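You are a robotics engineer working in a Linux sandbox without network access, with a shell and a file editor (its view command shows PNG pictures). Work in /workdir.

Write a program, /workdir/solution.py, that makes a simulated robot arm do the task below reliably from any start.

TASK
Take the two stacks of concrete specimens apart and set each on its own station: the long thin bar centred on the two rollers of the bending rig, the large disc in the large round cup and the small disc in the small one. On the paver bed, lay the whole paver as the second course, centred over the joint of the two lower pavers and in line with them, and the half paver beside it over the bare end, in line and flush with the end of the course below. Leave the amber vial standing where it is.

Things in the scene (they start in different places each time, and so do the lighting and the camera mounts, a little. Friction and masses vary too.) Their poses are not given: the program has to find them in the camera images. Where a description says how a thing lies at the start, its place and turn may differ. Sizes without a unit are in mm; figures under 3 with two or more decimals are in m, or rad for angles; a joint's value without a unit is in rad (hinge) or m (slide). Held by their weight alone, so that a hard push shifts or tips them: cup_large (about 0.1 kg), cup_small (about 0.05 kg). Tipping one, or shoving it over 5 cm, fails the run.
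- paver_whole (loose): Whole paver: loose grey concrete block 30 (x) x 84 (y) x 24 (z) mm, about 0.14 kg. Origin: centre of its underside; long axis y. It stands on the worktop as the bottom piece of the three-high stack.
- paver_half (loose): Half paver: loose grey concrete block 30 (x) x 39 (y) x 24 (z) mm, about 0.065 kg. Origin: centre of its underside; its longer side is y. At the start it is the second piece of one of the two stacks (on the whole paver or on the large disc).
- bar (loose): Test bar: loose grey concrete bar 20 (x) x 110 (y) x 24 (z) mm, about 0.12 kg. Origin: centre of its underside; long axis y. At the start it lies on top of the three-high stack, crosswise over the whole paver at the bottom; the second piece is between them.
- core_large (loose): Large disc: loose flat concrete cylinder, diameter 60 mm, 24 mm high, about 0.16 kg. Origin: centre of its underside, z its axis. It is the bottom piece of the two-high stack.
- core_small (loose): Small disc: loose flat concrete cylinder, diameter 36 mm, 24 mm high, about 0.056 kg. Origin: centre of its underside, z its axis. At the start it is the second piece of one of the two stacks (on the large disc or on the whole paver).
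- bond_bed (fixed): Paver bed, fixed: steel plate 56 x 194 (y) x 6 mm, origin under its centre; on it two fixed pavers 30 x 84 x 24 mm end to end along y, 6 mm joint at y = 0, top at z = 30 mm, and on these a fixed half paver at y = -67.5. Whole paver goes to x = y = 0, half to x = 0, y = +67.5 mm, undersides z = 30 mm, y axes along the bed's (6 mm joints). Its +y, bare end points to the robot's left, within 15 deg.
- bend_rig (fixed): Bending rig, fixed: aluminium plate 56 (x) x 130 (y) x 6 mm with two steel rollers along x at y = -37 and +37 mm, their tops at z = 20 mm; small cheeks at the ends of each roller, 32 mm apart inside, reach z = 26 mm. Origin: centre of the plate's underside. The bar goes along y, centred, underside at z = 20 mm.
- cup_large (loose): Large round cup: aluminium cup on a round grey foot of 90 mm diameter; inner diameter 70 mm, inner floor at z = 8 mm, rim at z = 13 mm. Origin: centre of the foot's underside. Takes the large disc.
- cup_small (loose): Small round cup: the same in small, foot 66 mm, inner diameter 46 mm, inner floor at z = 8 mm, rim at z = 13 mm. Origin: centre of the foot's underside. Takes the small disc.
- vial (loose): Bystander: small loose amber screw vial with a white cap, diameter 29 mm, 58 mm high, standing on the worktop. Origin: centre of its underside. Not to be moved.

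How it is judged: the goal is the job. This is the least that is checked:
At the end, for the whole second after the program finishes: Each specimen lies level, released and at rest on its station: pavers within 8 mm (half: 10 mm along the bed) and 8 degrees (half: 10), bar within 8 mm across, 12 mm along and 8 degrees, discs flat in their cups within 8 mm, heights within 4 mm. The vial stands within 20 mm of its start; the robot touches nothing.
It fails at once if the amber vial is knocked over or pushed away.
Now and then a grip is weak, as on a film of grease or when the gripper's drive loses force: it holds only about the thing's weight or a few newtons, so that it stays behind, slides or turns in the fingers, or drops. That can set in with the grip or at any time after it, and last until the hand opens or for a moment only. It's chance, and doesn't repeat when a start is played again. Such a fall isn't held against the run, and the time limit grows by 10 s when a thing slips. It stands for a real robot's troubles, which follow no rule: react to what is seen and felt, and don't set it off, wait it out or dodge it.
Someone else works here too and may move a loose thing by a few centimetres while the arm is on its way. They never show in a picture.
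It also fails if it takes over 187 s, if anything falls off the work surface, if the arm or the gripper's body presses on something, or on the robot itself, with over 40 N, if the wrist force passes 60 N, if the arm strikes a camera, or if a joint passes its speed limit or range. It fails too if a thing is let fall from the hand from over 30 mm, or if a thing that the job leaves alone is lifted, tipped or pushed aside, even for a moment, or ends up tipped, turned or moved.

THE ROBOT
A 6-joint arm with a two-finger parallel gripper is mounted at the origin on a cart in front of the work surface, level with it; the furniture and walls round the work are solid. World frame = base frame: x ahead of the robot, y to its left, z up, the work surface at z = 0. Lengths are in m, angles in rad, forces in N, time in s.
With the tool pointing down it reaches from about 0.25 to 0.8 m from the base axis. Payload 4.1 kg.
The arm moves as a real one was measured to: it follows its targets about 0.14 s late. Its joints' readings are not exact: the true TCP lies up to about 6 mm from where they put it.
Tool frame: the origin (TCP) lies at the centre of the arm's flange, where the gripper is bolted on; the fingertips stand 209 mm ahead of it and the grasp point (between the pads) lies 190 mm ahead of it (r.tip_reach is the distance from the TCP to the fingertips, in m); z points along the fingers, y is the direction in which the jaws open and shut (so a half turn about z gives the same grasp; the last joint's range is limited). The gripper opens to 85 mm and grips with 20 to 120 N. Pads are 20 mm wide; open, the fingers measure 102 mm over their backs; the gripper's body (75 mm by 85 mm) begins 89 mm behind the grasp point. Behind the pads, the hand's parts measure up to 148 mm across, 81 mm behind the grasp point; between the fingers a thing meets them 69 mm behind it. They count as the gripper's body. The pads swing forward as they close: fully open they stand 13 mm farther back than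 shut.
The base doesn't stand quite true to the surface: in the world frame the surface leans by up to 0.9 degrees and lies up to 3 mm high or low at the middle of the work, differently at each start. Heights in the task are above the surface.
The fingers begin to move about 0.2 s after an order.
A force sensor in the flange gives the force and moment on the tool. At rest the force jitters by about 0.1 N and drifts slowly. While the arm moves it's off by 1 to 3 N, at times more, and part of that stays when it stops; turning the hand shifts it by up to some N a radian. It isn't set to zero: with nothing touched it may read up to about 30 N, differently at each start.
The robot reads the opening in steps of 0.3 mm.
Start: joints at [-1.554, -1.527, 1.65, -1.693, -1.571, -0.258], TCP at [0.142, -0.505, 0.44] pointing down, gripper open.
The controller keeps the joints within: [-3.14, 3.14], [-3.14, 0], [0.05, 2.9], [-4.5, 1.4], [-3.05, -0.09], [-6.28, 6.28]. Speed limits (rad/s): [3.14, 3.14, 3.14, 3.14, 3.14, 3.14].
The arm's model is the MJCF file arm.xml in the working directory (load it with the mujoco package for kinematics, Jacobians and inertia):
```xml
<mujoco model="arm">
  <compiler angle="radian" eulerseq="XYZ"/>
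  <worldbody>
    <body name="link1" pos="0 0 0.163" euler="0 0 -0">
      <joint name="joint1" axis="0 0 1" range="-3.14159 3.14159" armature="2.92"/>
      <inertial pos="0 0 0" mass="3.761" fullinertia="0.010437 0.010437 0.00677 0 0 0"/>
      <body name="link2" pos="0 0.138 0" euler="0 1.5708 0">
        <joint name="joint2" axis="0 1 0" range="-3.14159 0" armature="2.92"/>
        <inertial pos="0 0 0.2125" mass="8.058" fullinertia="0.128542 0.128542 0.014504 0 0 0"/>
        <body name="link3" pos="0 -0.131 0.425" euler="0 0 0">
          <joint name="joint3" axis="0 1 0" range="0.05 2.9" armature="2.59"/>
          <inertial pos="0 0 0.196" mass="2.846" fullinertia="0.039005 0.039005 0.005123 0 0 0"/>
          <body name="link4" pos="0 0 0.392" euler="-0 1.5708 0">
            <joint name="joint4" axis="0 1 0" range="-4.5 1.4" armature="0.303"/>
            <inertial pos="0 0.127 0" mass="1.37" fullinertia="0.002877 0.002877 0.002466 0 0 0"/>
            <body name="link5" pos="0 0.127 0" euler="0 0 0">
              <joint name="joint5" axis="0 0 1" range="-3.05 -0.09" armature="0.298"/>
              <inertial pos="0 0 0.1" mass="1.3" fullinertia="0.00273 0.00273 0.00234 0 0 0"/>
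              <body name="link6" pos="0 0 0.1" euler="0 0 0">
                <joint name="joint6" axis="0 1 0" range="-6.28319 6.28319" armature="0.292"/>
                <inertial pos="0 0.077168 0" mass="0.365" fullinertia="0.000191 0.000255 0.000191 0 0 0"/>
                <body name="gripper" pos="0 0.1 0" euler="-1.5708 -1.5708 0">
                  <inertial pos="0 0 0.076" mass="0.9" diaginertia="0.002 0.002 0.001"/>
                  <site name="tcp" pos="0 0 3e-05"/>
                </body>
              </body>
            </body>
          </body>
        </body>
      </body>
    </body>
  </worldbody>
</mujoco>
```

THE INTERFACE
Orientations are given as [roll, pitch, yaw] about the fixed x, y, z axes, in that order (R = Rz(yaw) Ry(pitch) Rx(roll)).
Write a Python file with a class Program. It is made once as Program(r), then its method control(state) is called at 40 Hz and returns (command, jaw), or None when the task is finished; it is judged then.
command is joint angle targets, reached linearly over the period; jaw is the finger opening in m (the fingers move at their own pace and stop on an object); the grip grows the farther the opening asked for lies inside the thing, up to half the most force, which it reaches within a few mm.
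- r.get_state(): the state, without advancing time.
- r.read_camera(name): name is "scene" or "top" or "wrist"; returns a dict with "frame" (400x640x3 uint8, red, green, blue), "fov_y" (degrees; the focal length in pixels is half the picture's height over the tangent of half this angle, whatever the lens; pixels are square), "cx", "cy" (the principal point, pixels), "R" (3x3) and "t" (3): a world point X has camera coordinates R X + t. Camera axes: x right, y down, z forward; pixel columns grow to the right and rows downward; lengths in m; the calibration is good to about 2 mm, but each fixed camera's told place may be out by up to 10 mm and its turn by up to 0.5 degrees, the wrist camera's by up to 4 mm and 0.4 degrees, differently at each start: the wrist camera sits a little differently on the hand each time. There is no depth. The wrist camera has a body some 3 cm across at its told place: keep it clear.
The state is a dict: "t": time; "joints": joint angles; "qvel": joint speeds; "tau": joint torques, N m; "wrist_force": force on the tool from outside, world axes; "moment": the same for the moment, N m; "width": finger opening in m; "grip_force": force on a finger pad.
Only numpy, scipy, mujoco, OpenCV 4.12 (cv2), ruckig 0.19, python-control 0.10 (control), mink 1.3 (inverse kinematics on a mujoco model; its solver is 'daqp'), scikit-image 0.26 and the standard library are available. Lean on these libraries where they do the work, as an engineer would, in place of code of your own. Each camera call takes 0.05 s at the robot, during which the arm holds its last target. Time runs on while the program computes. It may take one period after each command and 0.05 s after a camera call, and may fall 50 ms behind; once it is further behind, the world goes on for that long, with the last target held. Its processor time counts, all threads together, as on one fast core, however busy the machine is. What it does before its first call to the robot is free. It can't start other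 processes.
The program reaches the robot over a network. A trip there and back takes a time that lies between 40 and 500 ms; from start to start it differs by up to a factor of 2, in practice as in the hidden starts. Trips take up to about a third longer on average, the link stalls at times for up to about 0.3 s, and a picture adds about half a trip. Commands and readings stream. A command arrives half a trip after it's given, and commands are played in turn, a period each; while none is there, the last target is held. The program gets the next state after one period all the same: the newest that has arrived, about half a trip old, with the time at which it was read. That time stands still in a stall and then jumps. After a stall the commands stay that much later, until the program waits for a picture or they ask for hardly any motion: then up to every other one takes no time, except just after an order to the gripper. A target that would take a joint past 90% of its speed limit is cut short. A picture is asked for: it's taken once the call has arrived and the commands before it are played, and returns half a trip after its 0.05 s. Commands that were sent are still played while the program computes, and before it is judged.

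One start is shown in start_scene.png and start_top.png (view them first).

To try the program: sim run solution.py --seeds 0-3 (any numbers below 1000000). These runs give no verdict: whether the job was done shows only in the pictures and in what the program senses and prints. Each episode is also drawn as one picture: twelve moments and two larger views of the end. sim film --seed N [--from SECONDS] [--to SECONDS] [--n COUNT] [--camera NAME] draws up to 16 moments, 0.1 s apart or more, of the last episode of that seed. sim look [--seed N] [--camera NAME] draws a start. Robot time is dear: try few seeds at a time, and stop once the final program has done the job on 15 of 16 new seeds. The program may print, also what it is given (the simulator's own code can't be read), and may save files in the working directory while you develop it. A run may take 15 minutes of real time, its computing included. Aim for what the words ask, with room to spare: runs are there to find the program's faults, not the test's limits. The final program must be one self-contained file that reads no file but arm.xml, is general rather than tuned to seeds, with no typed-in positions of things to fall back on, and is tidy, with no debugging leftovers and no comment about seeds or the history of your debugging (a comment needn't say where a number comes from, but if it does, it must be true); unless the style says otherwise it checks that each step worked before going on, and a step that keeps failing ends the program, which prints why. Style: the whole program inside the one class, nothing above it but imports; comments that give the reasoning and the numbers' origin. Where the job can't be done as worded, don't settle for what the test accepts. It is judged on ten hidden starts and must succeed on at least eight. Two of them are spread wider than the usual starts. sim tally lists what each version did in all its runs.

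View /workdir/start_scene.png

View /workdir/start_top.png

```bash
cd /workdir; ls -la; sim --help; sim run --help; sim look --help; sim film --help; nproc; python -V
```

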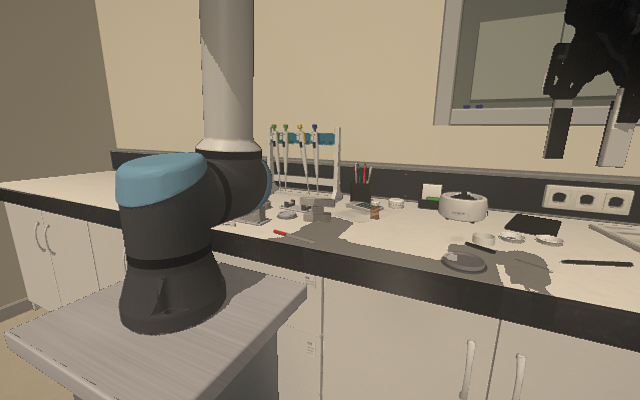

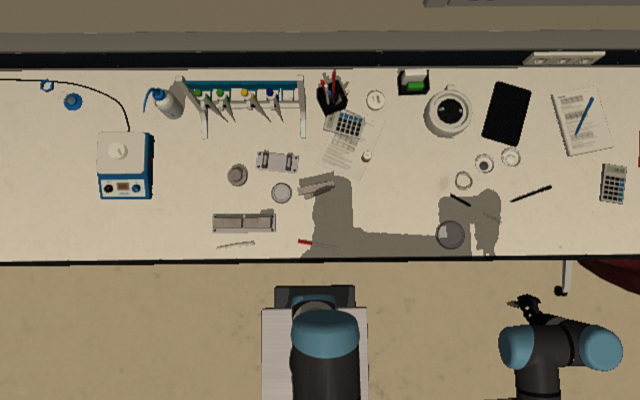

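```text
total 636
drwxr-xr-x  3 agent agent   4096 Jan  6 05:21 .
drwxr-xr-x 23 root  root    4096 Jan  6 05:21 ..
-rw-r--r--  1 agent agent   1907 Jan  1  1970 arm.xml
drwxr-xr-x  2 agent agent   4096 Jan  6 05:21 pics
-rw-r--r--  1 agent agent 294965 Jan  1  1970 start_scene.png
-rw-r--r--  1 agent agent 334645 Jan  1  1970 start_top.png
usage: sim [-h] {run,look,film,tally} ...

positional arguments:
  {run,look,film,tally}

options:
  -h, --help            show this help message and exit
usage: sim run [-h] [--seeds SEEDS] [--film] program

positional arguments:
  program

options:
  -h, --help     show this help message and exit
  --seeds SEEDS
  --film
usage: sim look [-h] [--seed SEED] [--camera CAMERA]

options:
  -h, --help       show this help message and exit
  --seed SEED
  --camera CAMERA
usage: sim film [-h] [--seed SEED] [--from START] [--to STOP] [--n N]
                [--camera CAMERA]

options:
  -h, --help       show this help message and exit
  --seed SEED
  --from START
  --to STOP
  --n N
  --camera CAMERA
4
Python 3.13.15
```

```bash
cd /workdir; for s in 0 1 2 3 4 5 6 7; do sim look --seed $s --camera top; done; sim look --seed 0 --camera wrist; sim look --seed 1; ls pics; sim tally
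```

```text
picture: /workdir/pics/look_1.png
picture: /workdir/pics/look_2.png
picture: /workdir/pics/look_3.png
picture: /workdir/pics/look_4.png
picture: /workdir/pics/look_5.png
picture: /workdir/pics/look_6.png
picture: /workdir/pics/look_7.png
picture: /workdir/pics/look_8.png
picture: /workdir/pics/look_9.png
picture: /workdir/pics/look_10.png
look_1.png
look_10.png
look_2.png
look_3.png
look_4.png
look_5.png
look_6.png
look_7.png
look_8.png
look_9.png
no runs yet
```

```bash
cd /workdir; python -c "
import cv2,numpy as np
im=[cv2.imread(f'pics/look_{i}.png') for i in range(1,11)]
print([i.shape for i in im])
cv2.imwrite('m.png',np.vstack([np.hstack(im[i:i+2]) for i in range(0,8,2)]))
cv2.imwrite('m2.png',np.hstack(im[8:10]))
"
```

View /workdir/m.png

View /workdir/m2.png

```text
[(400, 640, 3), (400, 640, 3), (400, 640, 3), (400, 640, 3), (400, 640, 3), (400, 640, 3), (400, 640, 3), (400, 640, 3), (400, 640, 3), (400, 640, 3)]
```

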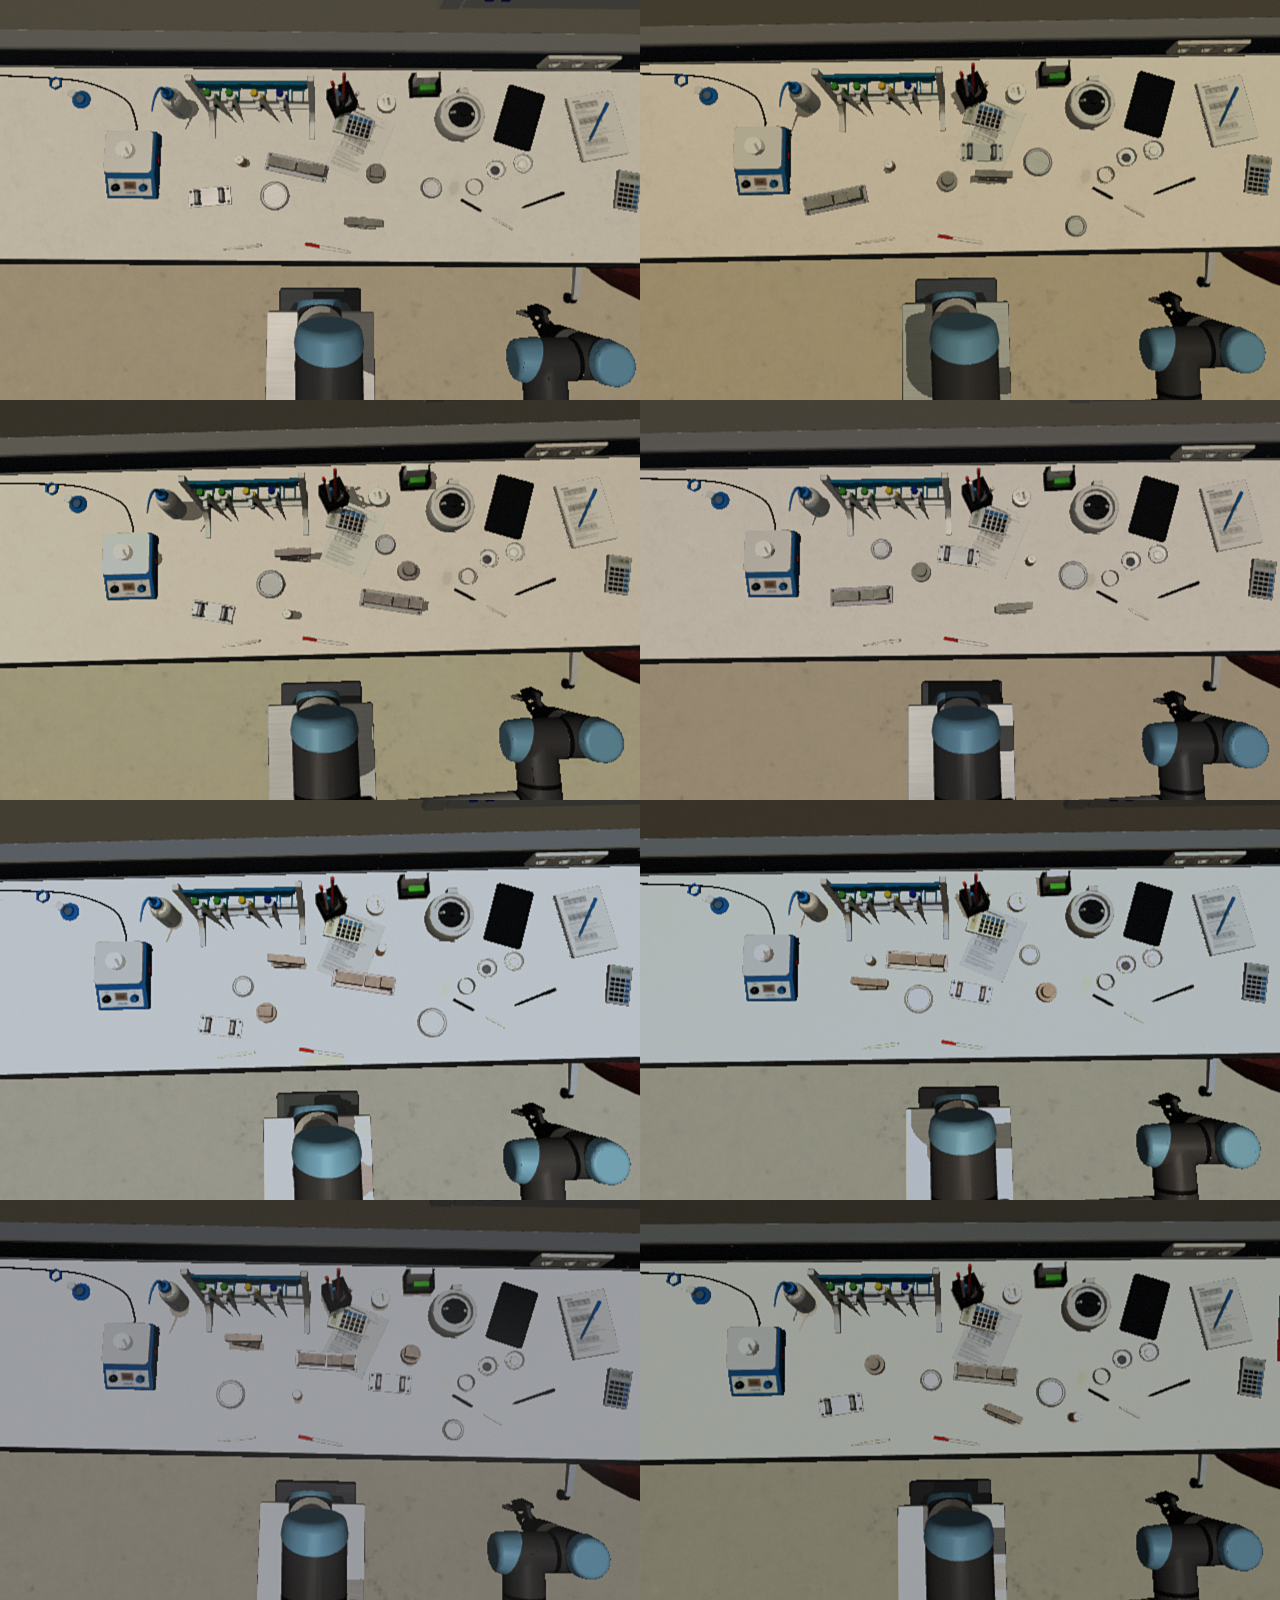

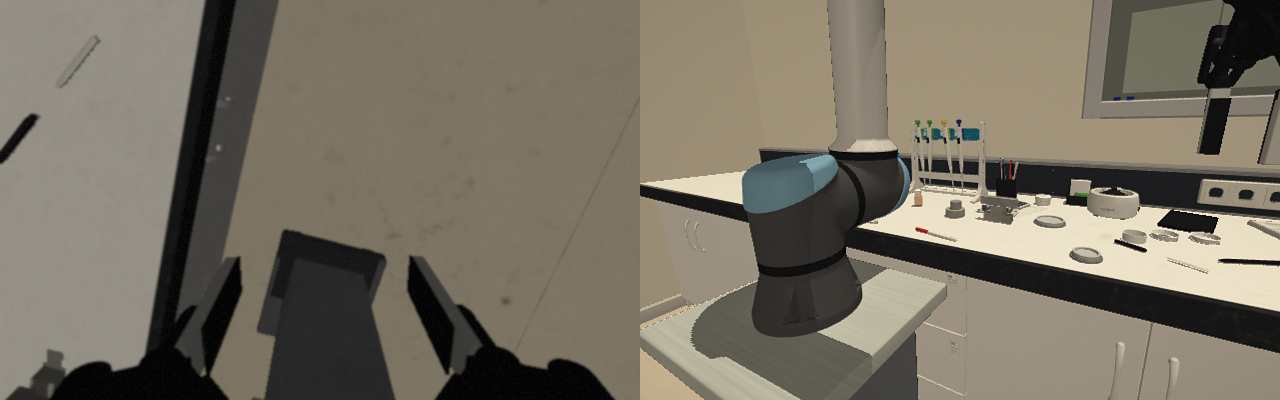

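```bash
cd /workdir; mkdir -p dev; cat > dev/probe.py <<'E'
import numpy as np, mujoco
class Program:
    def __init__(s,r):
        np.set_printoptions(precision=4,suppress=True)
        m=mujoco.MjModel.from_xml_path('arm.xml');d=mujoco.MjData(m)
        st=r.get_state();print(st, r.tip_reach, [a for a in dir(r) if a[0]!='_'])
        d.qpos[:]=st['joints'];mujoco.mj_kinematics(m,d)
        p=d.site_xpos[0];R=d.site_xmat[0].reshape(3,3);print(p,R)
        for n in('scene','top','wrist'):
            c=r.read_camera(n);Rc=np.array(c['R']);t=np.array(c['t']);C=-Rc.T@t
            print(n,{k:v for k,v in c.items() if k!='frame'},C,r.get_state()['t'])
        print(R.T@(C-p),R.T@Rc.T)
    def control(s,st): return None
E
sim run dev/probe.py --seeds 0
```

```text
seed 0: ran (2.53 s)
  peaks (forces smoothed over 0.04 s; joint_speed as a share of its limit): {'wrist_N': 0.02, 'joint_speed': 0.0}
  printed:
    {'t': 0.0, 'joints': array([-1.5541, -1.5271,  1.6496, -1.6932, -1.5708, -0.2581]), 'qvel': array([ 0.0008, -0.0002, -0.001 , -0.0007, -0.0008, -0.0003]), 'tau': array([ -0.1105, -24.7073, -22.9629,  -2.5372,  -0.0007,   0.0065]), 'wrist_force': array([ 2.6319,  4.3369, -7.2182]), 'moment': array([ 0.1472, -0.0208,  0.0423]), 'grip_force': 0.0, 'width': 0.08524999999999999} 0.2085 ['Unreachable', 'get_state', 'read_camera', 'tip_reach']
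    [ 0.1425 -0.5053  0.4396] [[ 0.2714 -0.9625 -0.    ]
     [-0.9625 -0.2714  0.0001]
     [-0.0001 -0.     -1.    ]]
    scene {'fov_y': 69.6102651481893, 'cx': 319.66617167891025, 'cy': 199.37426775175862, 'R': array([[ 0.4418, -0.8961, -0.0422],
           [-0.2247, -0.065 , -0.9722],
           [ 0.8685,  0.439 , -0.2301]]), 't': array([-0.2414,  0.1673,  0.4721])} [-0.2658 -0.4127  0.2612] 0.2833
    top {'fov_y': 47.37289440047908, 'cx': 320.6413945341374, 'cy': 192.00415004682364, 'R': array([[-0.0002, -1.    , -0.0067],
           [-0.992 ,  0.001 , -0.1264],
           [ 0.1264,  0.0066, -0.992 ]]), 't': array([0.0015, 0.5115, 1.3463])} [ 0.3372 -0.008   1.4001] 0.6833
    wrist {'fov_y': 56.466684481950075, 'cx': 319.32506127108036, 'cy': 205.6205093936511, 'R': array([[-0.9624, -0.2716, -0.    ],
           [-0.2606,  0.9235,  0.2816],
           [-0.0765,  0.2711, -0.9595]]), 't': array([0.0021, 0.467 , 0.5755])} [ 0.1677 -0.5867  0.4206] 1.1167
    [ 0.0852 -0.0022  0.019 ] [[ 0.0002 -0.9595 -0.2815]
     [ 1.      0.0002  0.0001]
     [-0.     -0.2815  0.9595]]
1 run
```

```bash
cd /workdir; mkdir -p data; cat > dev/collect.py <<'E'
import numpy as np, mujoco, pickle, time, os
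from scipy.spatial.transform import Rotation as Rot
class Program:
    def __init__(s,r):
        np.set_printoptions(precision=4,suppress=True)
        s.m=mujoco.MjModel.from_xml_path('arm.xml');s.d=mujoco.MjData(s.m);s.r=r
        s.st=r.get_state();s.q=np.array(s.st['joints']);s.jaw=.085;s.g=s.main();s.log=[];s.tr=[]
    def fk(s,q):
        s.d.qpos[:]=q;mujoco.mj_kinematics(s.m,s.d);mujoco.mj_comPos(s.m,s.d)
        return s.d.site_xpos[0].copy(),s.d.site_xmat[0].reshape(3,3).copy()
    def ik(s,p,yaw):
        R=Rot.from_euler('xyz',[np.pi,0,yaw]).as_matrix();q=s.q.copy();J=np.zeros((6,6))
        for i in range(5):
            pp,RR=s.fk(q);mujoco.mj_jacSite(s.m,s.d,J[:3],J[3:],0)
            q+=np.linalg.solve(J,np.r_[p-pp,Rot.from_matrix(R@RR.T).as_rotvec()])
        return q
    def move(s,x,T):
        x=np.array(x,float);x0=s.x;n=int(T*40)
        for i in range(1,n+1):
            u=i/n;u=u**3*(10-15*u+6*u*u);s.x=x0+(x-x0)*u;s.q=s.ik(s.x[:3],s.x[3]);yield
    def wait(s,T):
        for i in range(int(T*40)):yield
    def snap(s,n='wrist'):
        t=s.st['t'];c=s.r.read_camera(n);c['name']=n;c['q']=s.q.copy();c['st']=s.r.get_state();c['x']=s.x.copy();s.log.append(c)
        p,R=s.fk(c['st']['joints']);print(n,t,c['st']['t'],R.T@(-c['R'].T@c['t']-p),p-s.x[:3])
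        return c
    def main(s):
        p,R=s.fk(s.q);s.x=np.r_[p,np.arctan2(R[1,0],R[0,0])]
        top=s.snap('top')
        yield from s.move([.45,-.3,.45,0],2.2)
        for y in(-.3,0,.3):
            if y>-.3:yield from s.move([.45,y,.45,0],1.3)
            yield from s.wait(.4);s.snap()
        for (u,v) in [(210,196),(275,195),(297,167),(376,173),(363,222),(431,187)]:
            d=top['R'].T@np.array([(u-top['cx'])/456,(v-top['cy'])/456,1]);C=-top['R'].T@top['t'];P=C+d*(0.03-C[2])/d[2]
            yield from s.move([P[0],P[1],.33,-np.pi/2],1.5)
            yield from s.wait(.4);s.snap()
        s.jaw=0.;yield from s.wait(1.5);s.snap()
        s.jaw=0.03;yield from s.wait(1.5);s.snap()
        pickle.dump((s.log,s.tr),open('data/c0.pkl','wb'))
    def control(s,st):
        s.st=st;s.tr.append((st,s.q.copy(),s.jaw))
        try:next(s.g)
        except StopIteration:return None
        return s.q,s.jaw
E
sim run dev/collect.py --seeds 0; python -c "
import pickle,cv2,numpy as np
L,_=pickle.load(open('data/c0.pkl','rb'))
im=[c['frame'][:,:,::-1] for c in L]
cv2.imwrite('m.png',np.vstack([np.hstack(im[i:i+2]) for i in range(0,6,2)]))
cv2.imwrite('m2.png',np.vstack([np.hstack(im[i:i+2]) for i in range(6,12,2)]))
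"
```

View /workdir/m.png

View /workdir/m2.png

```text
seed 0: ran (26.71 s)
  peaks (forces smoothed over 0.04 s; joint_speed as a share of its limit): {'wrist_N': 1.21, 'joint_speed': 0.62}
  printed:
    top 0.0 0.2833 [-0.4259 -0.3224 -0.9604] [0. 0. 0.]
    wrist 2.8833 3.3083 [ 0.0852 -0.0022  0.019 ] [-0. -0. -0.]
    wrist 4.9917 5.4167 [ 0.0852 -0.0022  0.019 ] [-0.  0. -0.]
    wrist 7.1167 7.525 [ 0.0852 -0.0022  0.019 ] [-0.  0. -0.]
    wrist 9.425 9.8333 [ 0.0852 -0.0022  0.019 ] [0. 0. 0.]
    wrist 11.75 12.1667 [ 0.0852 -0.0022  0.019 ] [-0. -0. -0.]
    wrist 14.0667 14.4833 [ 0.0852 -0.0022  0.019 ] [ 0. -0.  0.]
    wrist 16.375 16.8083 [ 0.0852 -0.0022  0.019 ] [0. 0. 0.]
    wrist 18.7167 19.1333 [ 0.0852 -0.0022  0.019 ] [0. 0. 0.]
    wrist 21.0417 21.4583 [ 0.0852 -0.0022  0.019 ] [ 0. -0. -0.]
    wrist 22.95 23.3833 [ 0.0852 -0.0023  0.019 ] [-0. -0.  0.]
    wrist 24.875 25.2917 [ 0.0852 -0.0023  0.019 ] [-0. -0.  0.]
seed 0 drawn, picture: /workdir/pics/film_2_0.png
1 run
```

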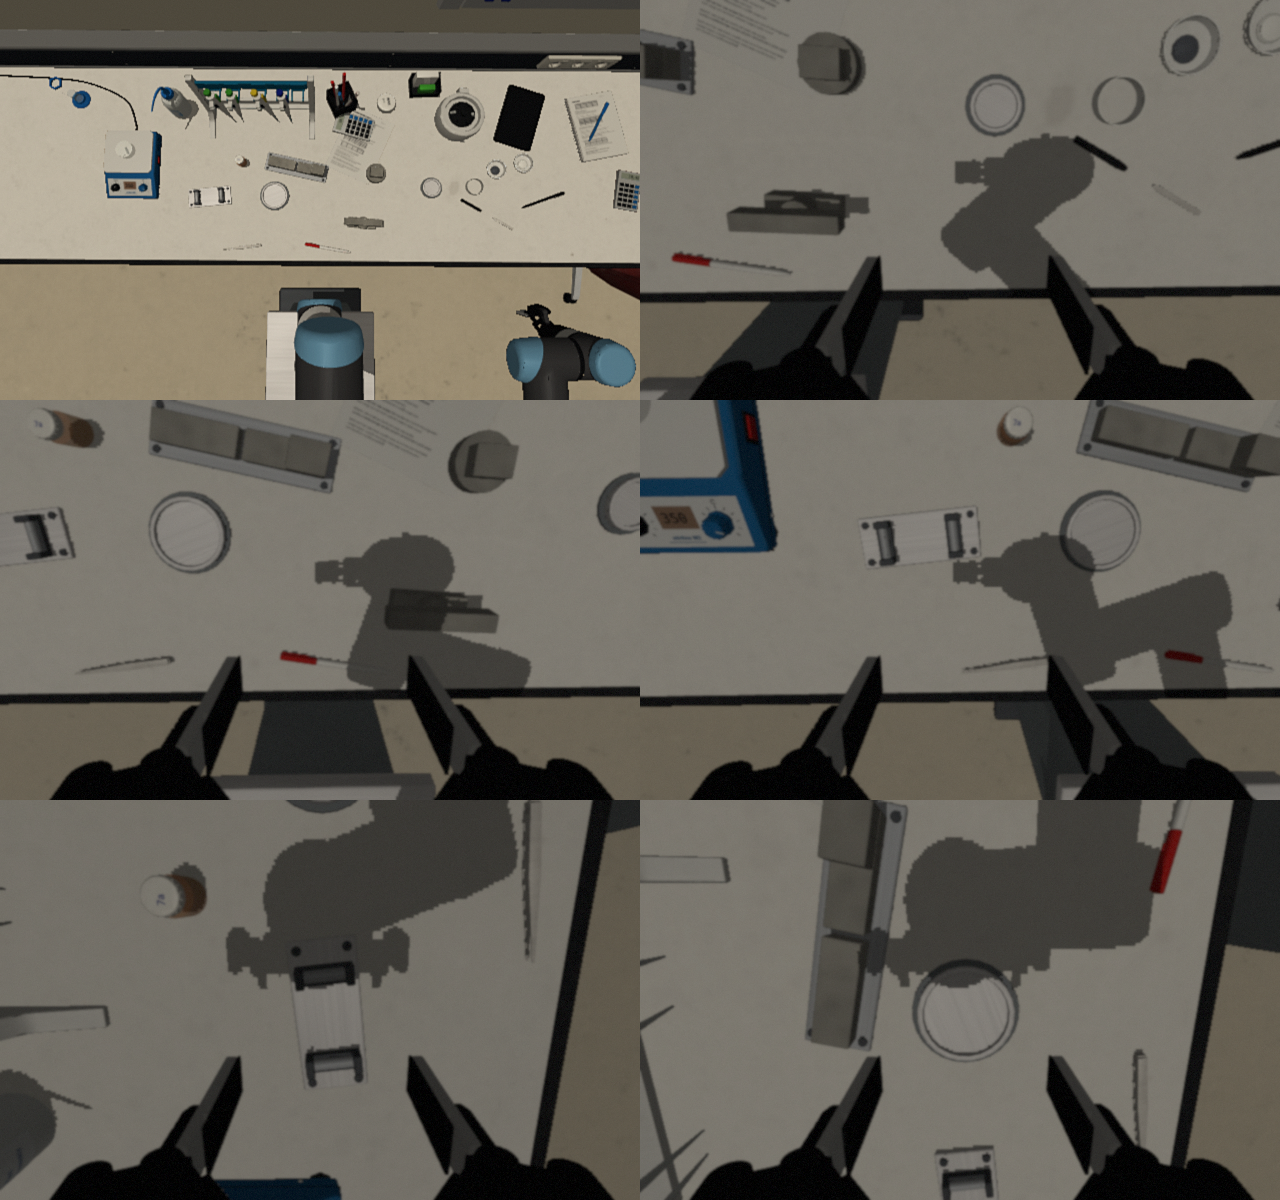

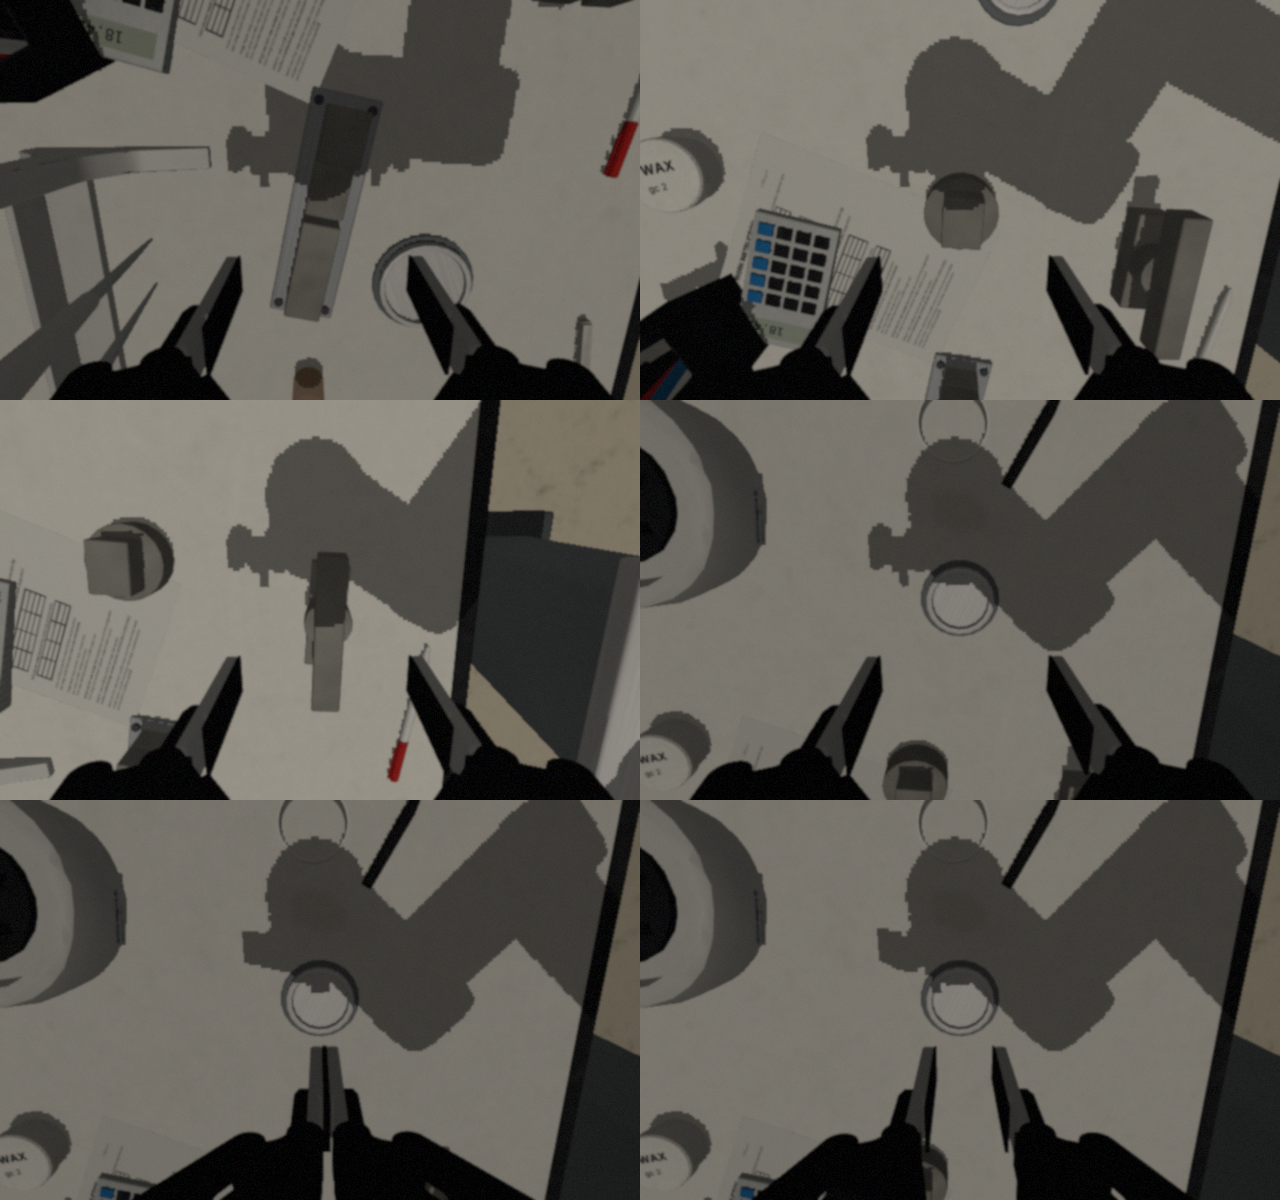

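```bash
cd /workdir; python -c "
import pickle,cv2,numpy as np
L,_=pickle.load(open('data/c0.pkl','rb'))
def crop(i,u,v,h=100):
    a=L[i]['frame'][:,:,::-1];a=cv2.copyMakeBorder(a,h,h,h,h,0)[v:v+2*h,u:u+2*h]
    return cv2.resize(np.clip(a*1.7,0,255).astype('u1'),(500,500),interpolation=cv2.INTER_CUBIC)
im=[crop(4,330,210,90),crop(5,325,210,70),crop(6,325,205,130),crop(7,320,210,60),crop(8,330,230,90),crop(9,320,200,60),crop(7,520,280,90),crop(8,130,160,60),crop(1,150,205,80)]
cv2.imwrite('m.png',np.vstack([np.hstack(im[i:i+3]) for i in range(0,9,3)]))
f=L[9]['frame'];print(f[300:340,100:140].std((0,1)),f[300:340,100:140].mean((0,1)))
"
```

View /workdir/m.png

View /workdir/pics/film_2_0.png

```text
[2.56329591 2.17936021 1.85974786] [120.60375  117.13375  108.909375]
```

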